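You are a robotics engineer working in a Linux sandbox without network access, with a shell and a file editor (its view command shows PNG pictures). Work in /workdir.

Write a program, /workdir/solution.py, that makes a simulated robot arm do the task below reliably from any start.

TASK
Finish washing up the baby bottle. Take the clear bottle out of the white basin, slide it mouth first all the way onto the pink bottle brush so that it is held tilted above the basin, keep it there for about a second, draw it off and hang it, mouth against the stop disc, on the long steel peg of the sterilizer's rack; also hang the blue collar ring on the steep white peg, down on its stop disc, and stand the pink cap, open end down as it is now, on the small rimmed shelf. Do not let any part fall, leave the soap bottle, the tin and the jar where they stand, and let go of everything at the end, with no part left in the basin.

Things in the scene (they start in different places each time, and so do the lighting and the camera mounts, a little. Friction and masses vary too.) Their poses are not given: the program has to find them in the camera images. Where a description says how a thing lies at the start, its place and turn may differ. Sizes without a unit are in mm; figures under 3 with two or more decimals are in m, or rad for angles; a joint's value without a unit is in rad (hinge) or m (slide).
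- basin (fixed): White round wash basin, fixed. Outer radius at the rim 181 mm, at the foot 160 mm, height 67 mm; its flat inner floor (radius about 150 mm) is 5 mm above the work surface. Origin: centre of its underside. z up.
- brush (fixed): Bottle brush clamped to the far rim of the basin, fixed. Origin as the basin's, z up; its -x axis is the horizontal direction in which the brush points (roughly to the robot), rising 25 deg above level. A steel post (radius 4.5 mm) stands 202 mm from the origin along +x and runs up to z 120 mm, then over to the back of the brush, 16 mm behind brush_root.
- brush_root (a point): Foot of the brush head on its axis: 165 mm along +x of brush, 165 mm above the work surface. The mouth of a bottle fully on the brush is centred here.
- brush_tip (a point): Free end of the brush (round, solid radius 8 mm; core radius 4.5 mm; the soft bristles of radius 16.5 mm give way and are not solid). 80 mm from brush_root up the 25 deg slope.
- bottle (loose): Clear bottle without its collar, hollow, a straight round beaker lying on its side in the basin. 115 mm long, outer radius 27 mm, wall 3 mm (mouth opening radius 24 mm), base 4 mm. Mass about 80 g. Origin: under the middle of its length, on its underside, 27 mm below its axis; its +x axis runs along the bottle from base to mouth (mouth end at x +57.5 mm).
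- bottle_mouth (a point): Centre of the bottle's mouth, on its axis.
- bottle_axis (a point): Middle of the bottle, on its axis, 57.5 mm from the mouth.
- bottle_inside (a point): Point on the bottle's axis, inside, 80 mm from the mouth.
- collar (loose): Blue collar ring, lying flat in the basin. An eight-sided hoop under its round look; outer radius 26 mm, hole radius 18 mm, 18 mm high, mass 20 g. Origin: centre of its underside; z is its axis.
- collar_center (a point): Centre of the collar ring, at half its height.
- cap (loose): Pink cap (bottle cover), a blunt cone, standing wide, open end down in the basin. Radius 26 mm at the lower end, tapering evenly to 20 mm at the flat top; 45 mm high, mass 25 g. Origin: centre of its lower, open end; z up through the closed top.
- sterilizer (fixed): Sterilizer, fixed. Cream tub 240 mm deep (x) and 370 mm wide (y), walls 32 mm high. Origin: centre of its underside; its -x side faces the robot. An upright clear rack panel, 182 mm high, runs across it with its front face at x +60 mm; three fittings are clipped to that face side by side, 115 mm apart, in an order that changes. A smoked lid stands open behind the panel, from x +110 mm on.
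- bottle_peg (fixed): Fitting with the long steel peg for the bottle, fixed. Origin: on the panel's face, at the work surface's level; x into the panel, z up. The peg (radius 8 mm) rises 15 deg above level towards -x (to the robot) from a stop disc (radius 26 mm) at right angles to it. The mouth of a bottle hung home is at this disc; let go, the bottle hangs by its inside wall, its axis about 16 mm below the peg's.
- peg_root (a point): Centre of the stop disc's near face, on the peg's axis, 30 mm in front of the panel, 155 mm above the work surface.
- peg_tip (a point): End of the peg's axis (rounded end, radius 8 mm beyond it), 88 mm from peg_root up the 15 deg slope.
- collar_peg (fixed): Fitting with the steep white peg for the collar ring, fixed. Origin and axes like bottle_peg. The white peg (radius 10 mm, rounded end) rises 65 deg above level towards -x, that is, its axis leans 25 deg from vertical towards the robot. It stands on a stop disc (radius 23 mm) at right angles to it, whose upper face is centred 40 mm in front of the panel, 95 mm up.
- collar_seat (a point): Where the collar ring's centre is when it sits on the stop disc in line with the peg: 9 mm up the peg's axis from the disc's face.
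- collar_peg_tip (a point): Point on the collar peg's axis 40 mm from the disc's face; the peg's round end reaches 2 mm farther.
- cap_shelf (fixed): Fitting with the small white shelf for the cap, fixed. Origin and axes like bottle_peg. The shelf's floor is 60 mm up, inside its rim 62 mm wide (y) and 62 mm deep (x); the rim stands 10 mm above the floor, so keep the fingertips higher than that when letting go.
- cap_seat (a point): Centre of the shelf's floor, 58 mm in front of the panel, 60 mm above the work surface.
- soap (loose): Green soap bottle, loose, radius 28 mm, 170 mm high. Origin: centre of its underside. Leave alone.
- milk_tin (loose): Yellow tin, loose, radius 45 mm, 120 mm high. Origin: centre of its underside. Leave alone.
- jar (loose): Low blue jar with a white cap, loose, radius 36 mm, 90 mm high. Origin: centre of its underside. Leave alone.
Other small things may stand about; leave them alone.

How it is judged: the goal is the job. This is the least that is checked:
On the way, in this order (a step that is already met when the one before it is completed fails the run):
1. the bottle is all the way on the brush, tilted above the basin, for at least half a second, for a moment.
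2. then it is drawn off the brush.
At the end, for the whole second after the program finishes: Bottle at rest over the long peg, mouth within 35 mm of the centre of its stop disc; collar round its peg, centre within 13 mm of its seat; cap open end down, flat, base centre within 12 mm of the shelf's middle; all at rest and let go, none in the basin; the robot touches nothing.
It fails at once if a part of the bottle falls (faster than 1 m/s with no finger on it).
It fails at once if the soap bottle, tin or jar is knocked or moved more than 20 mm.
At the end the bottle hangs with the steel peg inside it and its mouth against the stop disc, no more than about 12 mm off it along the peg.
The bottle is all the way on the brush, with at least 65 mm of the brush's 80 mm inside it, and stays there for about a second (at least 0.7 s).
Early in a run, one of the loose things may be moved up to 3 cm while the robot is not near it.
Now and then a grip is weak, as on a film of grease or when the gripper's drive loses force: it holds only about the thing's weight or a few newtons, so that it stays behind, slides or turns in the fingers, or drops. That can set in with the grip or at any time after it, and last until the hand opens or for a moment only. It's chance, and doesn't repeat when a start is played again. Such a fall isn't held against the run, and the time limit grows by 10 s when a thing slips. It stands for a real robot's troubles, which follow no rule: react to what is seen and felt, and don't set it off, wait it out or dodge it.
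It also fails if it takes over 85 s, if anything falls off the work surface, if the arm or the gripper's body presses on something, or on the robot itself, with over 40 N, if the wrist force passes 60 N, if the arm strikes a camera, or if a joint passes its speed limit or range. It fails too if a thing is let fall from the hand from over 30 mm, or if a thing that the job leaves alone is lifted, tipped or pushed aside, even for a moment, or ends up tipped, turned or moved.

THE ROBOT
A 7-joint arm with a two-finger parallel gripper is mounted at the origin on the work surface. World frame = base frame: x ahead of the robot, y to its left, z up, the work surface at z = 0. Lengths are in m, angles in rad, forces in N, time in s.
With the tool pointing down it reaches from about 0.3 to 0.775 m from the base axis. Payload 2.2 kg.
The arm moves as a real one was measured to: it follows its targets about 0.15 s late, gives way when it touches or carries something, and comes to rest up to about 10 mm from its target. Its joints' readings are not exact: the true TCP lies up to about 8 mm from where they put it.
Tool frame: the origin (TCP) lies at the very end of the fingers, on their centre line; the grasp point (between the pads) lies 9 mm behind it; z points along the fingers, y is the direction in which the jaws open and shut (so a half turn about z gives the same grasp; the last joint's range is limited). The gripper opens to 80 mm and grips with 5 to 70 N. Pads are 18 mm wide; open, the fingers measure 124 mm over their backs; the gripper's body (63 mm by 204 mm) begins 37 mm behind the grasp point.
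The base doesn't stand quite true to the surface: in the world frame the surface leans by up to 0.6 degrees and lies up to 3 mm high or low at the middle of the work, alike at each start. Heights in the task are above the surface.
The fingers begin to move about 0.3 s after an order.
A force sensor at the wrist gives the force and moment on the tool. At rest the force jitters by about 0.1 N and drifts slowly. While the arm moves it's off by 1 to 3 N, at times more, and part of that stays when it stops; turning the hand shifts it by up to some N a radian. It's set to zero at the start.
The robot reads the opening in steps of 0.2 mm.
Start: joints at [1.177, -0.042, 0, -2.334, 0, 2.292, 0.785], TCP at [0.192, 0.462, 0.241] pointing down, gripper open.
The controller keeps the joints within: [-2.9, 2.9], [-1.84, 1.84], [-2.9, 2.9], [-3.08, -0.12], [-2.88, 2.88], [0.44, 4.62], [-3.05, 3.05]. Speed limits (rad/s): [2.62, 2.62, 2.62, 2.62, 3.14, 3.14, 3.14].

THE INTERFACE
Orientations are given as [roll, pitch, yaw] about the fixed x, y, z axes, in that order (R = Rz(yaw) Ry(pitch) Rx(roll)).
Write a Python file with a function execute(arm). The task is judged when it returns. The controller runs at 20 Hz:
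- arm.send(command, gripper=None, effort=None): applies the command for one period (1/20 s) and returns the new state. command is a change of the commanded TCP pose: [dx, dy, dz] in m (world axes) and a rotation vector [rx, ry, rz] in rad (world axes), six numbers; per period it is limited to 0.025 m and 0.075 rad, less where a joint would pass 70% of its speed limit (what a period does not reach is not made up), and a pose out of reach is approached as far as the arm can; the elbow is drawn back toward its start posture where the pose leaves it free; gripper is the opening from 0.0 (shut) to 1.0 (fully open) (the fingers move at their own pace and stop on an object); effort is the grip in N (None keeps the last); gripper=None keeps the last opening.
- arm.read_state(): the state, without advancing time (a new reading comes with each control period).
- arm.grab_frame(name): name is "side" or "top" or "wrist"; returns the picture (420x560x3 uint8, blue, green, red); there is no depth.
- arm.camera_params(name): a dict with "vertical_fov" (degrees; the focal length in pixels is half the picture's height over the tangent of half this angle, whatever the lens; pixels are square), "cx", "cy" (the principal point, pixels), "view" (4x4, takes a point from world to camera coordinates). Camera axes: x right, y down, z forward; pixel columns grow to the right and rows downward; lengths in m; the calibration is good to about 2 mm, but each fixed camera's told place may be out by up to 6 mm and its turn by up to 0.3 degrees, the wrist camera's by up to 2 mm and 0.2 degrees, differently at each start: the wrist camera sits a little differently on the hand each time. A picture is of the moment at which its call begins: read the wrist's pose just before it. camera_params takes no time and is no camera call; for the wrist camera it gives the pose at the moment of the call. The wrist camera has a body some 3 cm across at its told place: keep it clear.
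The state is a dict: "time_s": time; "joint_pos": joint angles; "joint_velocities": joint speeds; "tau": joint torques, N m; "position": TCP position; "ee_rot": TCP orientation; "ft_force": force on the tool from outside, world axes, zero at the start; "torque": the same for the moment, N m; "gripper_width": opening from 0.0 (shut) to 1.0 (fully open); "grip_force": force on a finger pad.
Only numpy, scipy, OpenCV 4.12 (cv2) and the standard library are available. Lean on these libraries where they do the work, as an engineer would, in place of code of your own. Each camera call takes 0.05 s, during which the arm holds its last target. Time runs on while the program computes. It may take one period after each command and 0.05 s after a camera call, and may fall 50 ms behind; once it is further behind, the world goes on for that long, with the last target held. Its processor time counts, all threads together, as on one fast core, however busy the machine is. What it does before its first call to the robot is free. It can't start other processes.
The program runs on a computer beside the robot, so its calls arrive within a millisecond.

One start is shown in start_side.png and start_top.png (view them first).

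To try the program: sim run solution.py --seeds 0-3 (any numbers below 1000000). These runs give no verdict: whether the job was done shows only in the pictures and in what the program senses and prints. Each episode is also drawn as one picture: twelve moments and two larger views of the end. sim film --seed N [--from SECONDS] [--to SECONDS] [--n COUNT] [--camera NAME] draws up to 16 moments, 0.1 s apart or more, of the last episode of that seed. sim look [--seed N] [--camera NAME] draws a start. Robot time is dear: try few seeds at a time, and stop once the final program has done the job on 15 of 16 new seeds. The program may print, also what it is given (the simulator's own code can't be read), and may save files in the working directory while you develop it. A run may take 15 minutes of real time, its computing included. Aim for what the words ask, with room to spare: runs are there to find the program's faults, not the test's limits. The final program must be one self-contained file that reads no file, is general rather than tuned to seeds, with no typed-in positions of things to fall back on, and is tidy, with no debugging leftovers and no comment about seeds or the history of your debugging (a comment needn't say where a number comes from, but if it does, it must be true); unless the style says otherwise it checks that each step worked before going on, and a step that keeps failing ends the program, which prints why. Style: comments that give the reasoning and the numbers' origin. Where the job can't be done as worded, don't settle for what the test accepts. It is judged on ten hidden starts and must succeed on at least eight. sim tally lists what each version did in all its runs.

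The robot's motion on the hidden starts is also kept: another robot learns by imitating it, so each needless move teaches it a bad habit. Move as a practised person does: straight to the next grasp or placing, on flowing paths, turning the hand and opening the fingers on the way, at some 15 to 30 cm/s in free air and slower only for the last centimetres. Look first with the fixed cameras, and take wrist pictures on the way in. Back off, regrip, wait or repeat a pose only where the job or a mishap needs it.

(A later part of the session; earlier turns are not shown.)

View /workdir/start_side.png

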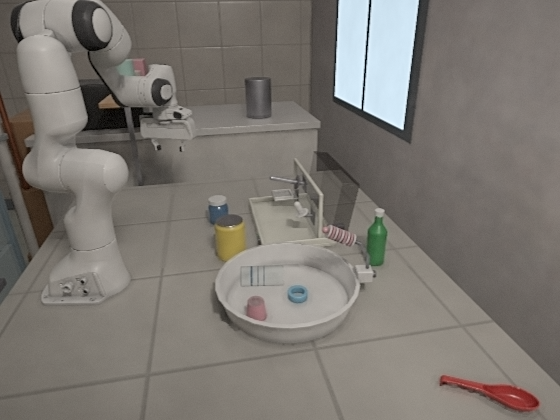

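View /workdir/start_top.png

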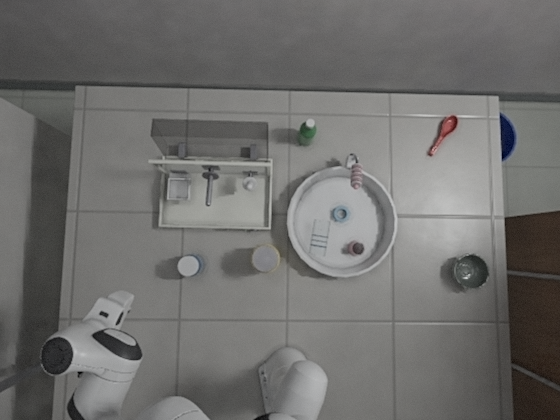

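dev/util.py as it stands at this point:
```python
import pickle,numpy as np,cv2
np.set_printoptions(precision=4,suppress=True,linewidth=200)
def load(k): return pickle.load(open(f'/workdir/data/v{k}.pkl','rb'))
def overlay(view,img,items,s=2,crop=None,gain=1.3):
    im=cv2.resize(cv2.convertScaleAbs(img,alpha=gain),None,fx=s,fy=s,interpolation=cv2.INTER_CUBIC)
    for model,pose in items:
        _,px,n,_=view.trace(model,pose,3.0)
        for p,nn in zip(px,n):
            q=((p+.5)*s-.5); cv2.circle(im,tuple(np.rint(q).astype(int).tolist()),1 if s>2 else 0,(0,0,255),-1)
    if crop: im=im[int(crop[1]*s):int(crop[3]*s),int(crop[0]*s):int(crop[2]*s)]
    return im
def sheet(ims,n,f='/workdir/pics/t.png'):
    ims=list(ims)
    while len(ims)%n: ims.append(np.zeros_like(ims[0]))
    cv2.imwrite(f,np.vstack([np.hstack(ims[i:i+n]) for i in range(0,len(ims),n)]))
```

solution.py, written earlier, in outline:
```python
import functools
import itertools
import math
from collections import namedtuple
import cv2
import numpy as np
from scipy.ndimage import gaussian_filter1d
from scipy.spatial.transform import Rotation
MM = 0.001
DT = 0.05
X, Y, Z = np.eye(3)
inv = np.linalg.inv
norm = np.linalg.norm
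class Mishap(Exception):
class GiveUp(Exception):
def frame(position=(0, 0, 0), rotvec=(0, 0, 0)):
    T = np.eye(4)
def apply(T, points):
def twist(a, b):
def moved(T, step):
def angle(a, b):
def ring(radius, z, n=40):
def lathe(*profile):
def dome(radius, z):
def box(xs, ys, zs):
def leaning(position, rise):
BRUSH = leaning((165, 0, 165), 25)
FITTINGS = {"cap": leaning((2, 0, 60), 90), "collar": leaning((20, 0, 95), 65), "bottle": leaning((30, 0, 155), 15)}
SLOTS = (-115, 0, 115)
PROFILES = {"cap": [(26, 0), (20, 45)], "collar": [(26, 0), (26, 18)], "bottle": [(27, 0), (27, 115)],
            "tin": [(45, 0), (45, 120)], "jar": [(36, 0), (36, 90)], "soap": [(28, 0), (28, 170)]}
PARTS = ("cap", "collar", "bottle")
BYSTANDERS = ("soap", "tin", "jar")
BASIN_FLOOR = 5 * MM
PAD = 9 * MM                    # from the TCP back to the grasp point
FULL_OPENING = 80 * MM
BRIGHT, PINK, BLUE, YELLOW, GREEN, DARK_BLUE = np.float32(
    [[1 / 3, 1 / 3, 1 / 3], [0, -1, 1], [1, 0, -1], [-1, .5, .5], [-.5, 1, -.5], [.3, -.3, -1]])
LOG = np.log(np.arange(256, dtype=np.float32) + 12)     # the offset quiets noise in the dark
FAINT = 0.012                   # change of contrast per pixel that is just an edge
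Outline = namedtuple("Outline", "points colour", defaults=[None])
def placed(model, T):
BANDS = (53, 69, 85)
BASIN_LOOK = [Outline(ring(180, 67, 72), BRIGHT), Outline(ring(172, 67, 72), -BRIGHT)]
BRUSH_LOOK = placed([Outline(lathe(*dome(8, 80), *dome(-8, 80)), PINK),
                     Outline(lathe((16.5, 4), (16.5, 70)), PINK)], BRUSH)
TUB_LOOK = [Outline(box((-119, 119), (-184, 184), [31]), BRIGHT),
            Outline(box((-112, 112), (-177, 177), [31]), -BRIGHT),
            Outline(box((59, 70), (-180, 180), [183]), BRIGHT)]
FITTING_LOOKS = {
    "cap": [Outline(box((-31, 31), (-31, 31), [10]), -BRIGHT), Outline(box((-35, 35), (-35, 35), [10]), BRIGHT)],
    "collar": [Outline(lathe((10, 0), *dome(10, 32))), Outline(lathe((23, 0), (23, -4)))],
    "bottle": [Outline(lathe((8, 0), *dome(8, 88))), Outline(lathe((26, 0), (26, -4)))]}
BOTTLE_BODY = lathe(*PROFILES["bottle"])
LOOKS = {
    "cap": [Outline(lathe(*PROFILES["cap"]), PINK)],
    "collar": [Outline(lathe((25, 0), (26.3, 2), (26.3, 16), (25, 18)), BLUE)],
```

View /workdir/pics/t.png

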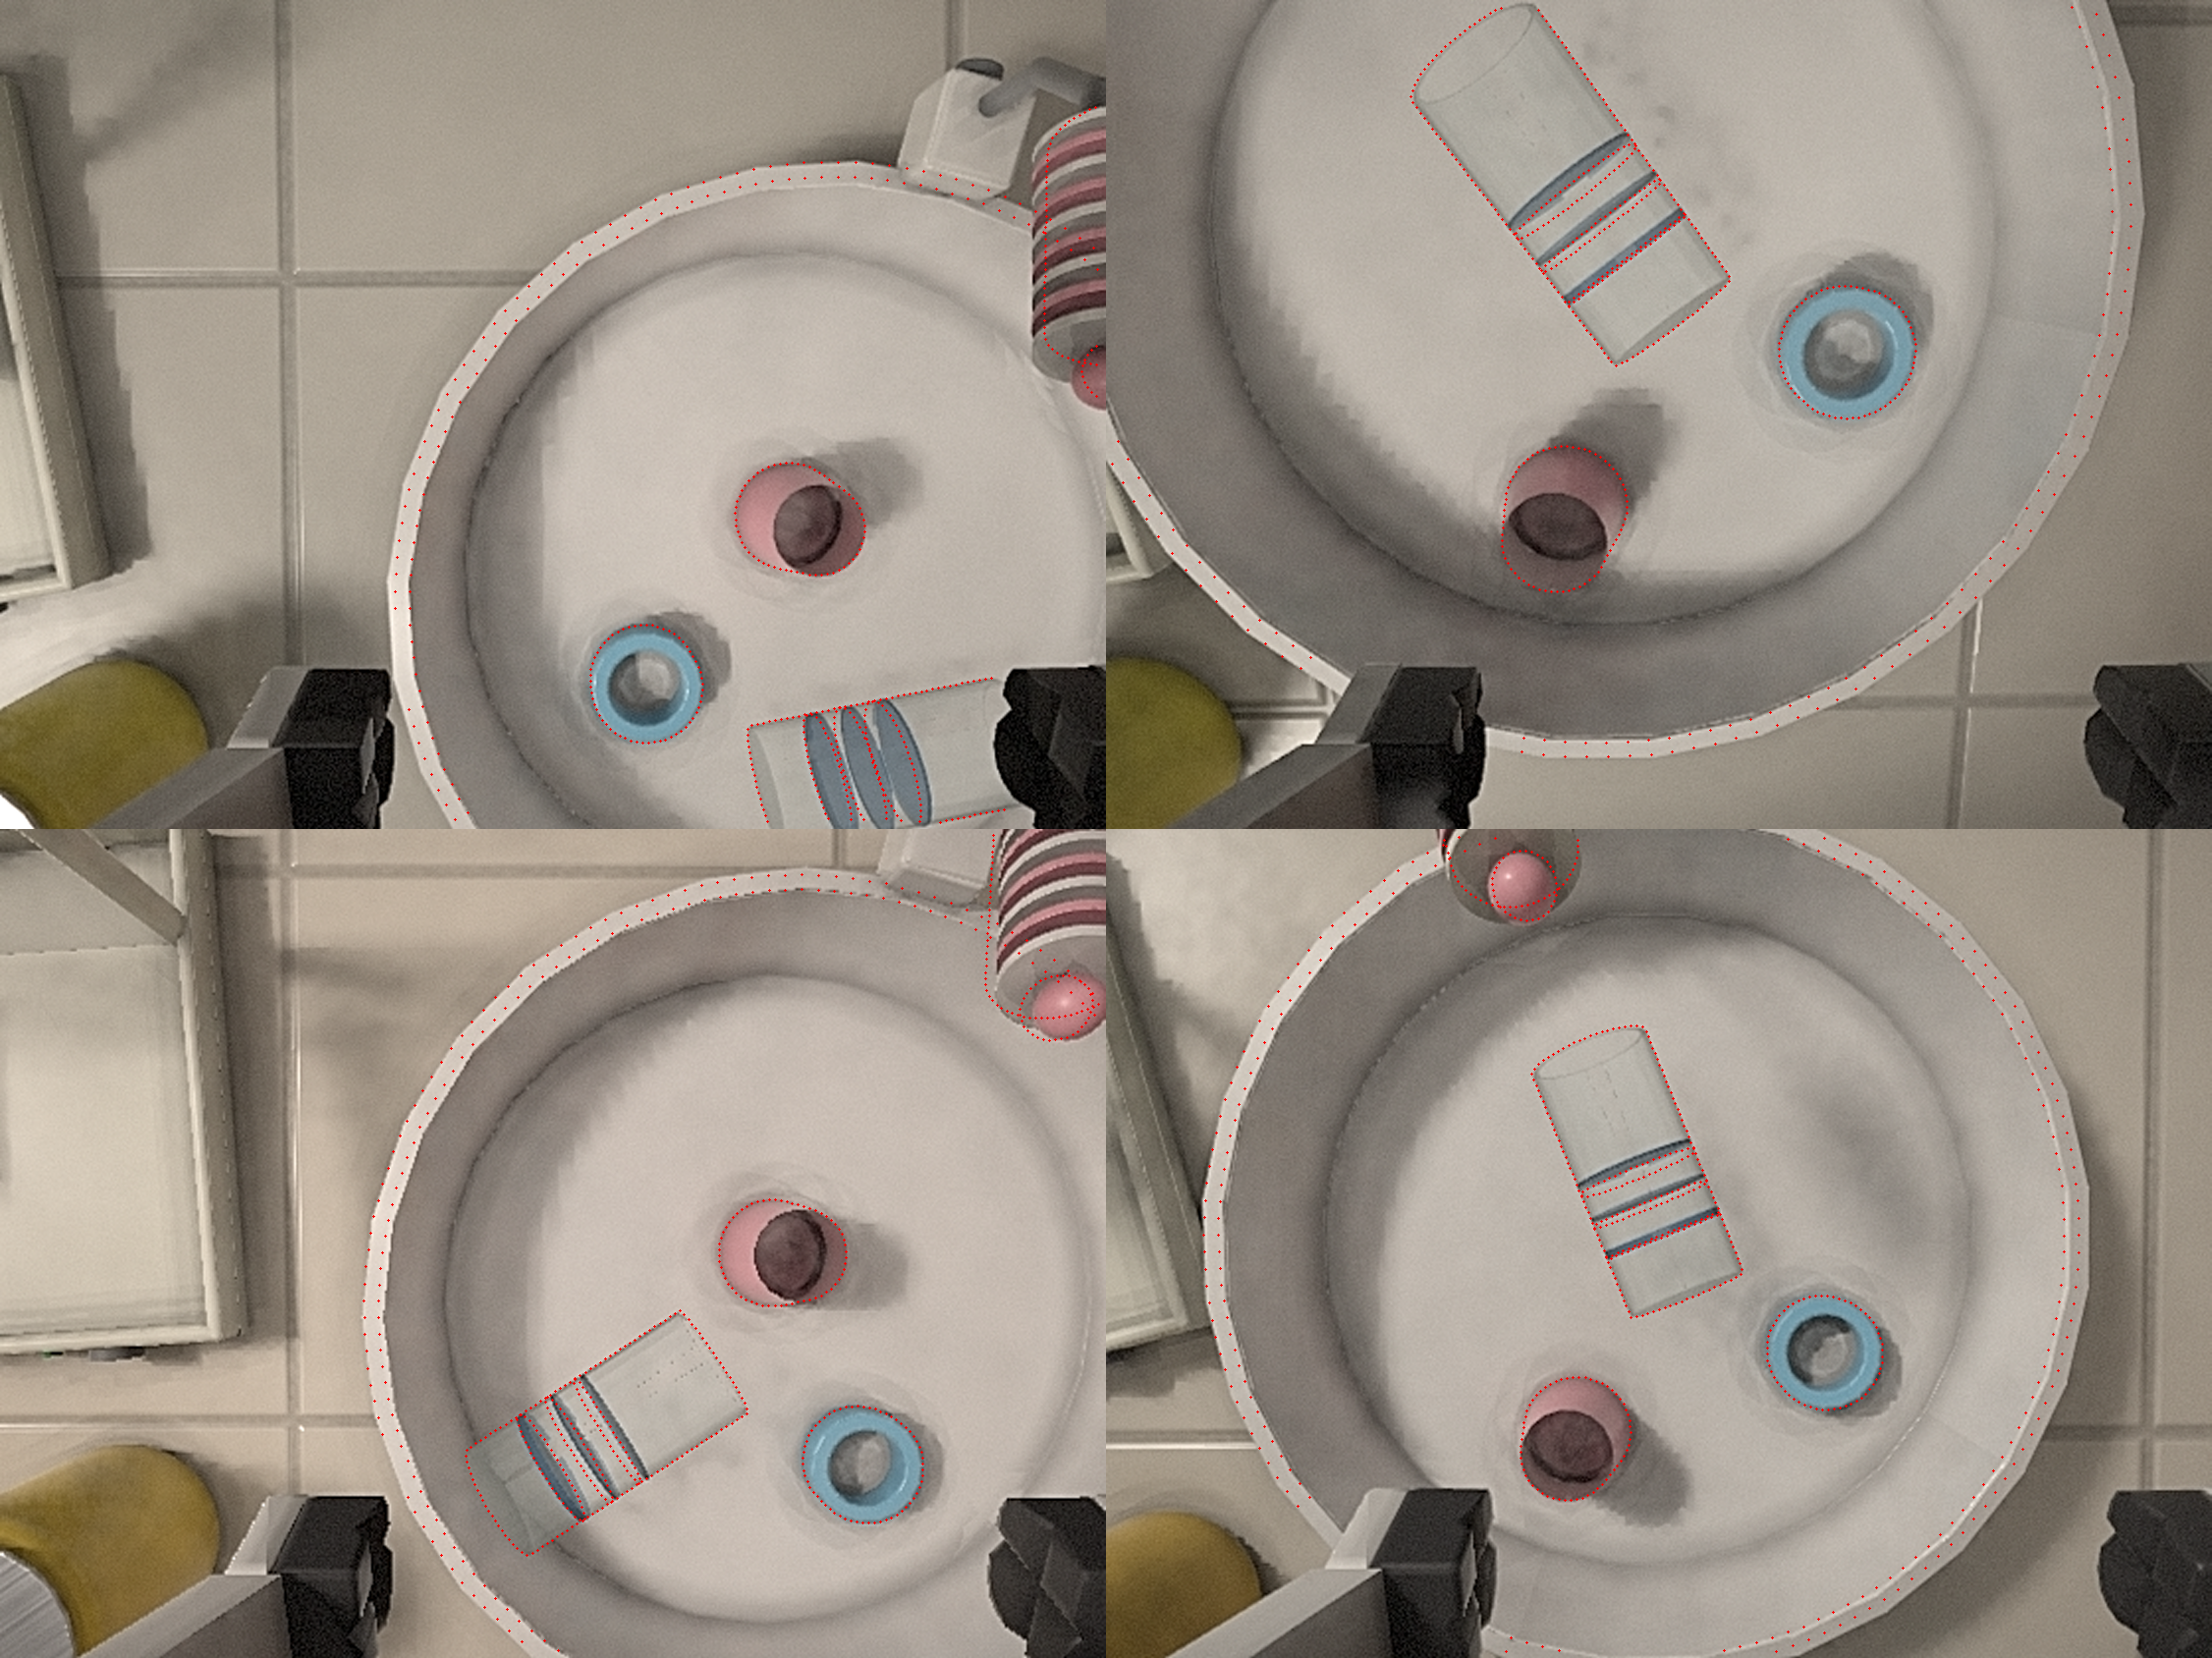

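```bash
cd /workdir; cat > dev/a.py <<'E'
import sys;sys.path.insert(0,'/workdir')
from solution import *
from util import *
ims=[]
for k in range(28):
    d=load(k)
    top=View(d['top'][0],d['top'][1][0]);side=View(d['side'][0],d['side'][1][0])
    sc=Scene(top,side);b=sc.poses['bottle']
    top=View(d['top'][0],d['top'][1][0])
    for n in('cap','collar'):top.hide(sc.body(n));side.hide(sc.body(n))
    if -b[0,2]<0:b=end_for_end(b)
    out=[]
    def sides(v,T):
        T,_=v.slide(BOTTLE_FROM_AFAR,T,.012 if v is side else .003,.0015)
        w,px,n,c=v.trace([Outline(lathe((27,0),(27,115)))],T,1.5);z=apply(inv(T),w)[:,2]/MM
        m=(z>1)&(z<20)
        if not m.any(): return 0,0
        pr=v.colour_at(px[m,None]+np.arange(-3,3.1,.5)[:,None]*n[m,None])
        sg=np.sign(n[m]@n[m][0]);r=[];t=[]
        for s in(1,-1):
            if (sg==s).any():
                p=pr[sg==s].mean(0);g=p@BRIGHT;r.append(((g[:-6]+g[6:])/2-g[3:-3]).max());t.append((p[-1]-p[0])@PINK)
        return np.mean(r),np.mean(t)
    B=sc.poses['basin']
    print(k,np.round([np.subtract(sides(v,b),sides(v,end_for_end(b))) for v in(top,side)],3).ravel(),[round(norm(apply(inv(B)@T,box([0],(-27,27),(0,115)))[:,:2],axis=1).max()/MM) for T in(b,end_for_end(b))],
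      np.round([v.slide(BOTTLE_FROM_AFAR[:2],b,s,.0015)[1]-v.slide(BOTTLE_FROM_AFAR[:2],end_for_end(b),s,.0015)[1] for v,s in((top,.003),(side,.009))],3))
E
python3 dev/a.py
```

```text
0 [0.022 0.019 0.034 0.006] [137, 132] [0.049 0.015]
1 [0.029 0.011 0.015 0.005] [92, 72] [0.03  0.003]
2 [ 0.039  0.001  0.018 -0.005] [157, 179] [ 0.048 -0.006]
3 [0.042 0.01  0.033 0.035] [93, 72] [0.057 0.052]
4 [0.038 0.002 0.038 0.004] [148, 170] [-0.022 -0.007]
5 [0.037 0.007 0.022 0.001] [84, 81] [0.045 0.039]
6 [0.008 0.01  0.009 0.   ] [148, 160] [-0.025 -0.056]
7 [0.04  0.01  0.048 0.008] [95, 75] [0.078 0.026]
8 [0.036 0.011 0.056 0.01 ] [85, 71] [0.057 0.035]
9 [0.044 0.009 0.038 0.008] [137, 140] [0.073 0.026]
10 [0.033 0.011 0.038 0.011] [91, 71] [0.012 0.041]
11 [0.03  0.007 0.04  0.01 ] [154, 174] [-0.017  0.054]
12 [0.04  0.006 0.042 0.009] [97, 76] [0.076 0.036]
13 [0.017 0.009 0.023 0.013] [146, 160] [0.042 0.005]
14 [ 0.043  0.007  0.052 -0.001] [88, 83] [0.062 0.075]
15 [0.037 0.01  0.039 0.005] [91, 71] [0.048 0.044]
16 [0.038 0.008 0.061 0.066] [85, 69] [0.031 0.061]
17 [0.032 0.009 0.031 0.007] [156, 177] [-0.019  0.023]
18 [ 0.042  0.003  0.037 -0.012] [90, 75] [0.002 0.038]
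19 [0.046 0.005 0.054 0.008] [156, 174] [0.004 0.046]
20 [0.015 0.006 0.036 0.034] [149, 162] [0.014 0.076]
21 [0.04  0.009 0.04  0.001] [156, 178] [0.069 0.041]
22 [0.036 0.011 0.042 0.006] [149, 139] [ 0.078 -0.006]
23 [0.043 0.009 0.047 0.004] [152, 169] [0.068 0.004]
24 [0.043 0.008 0.05  0.006] [145, 166] [0.009 0.009]
25 [0.03  0.005 0.039 0.001] [81, 86] [ 0.057 -0.026]
26 [0.034 0.009 0.047 0.007] [146, 163] [0.031 0.076]
27 [ 0.03   0.01   0.082 -0.002] [140, 151] [0.079 0.033]
```

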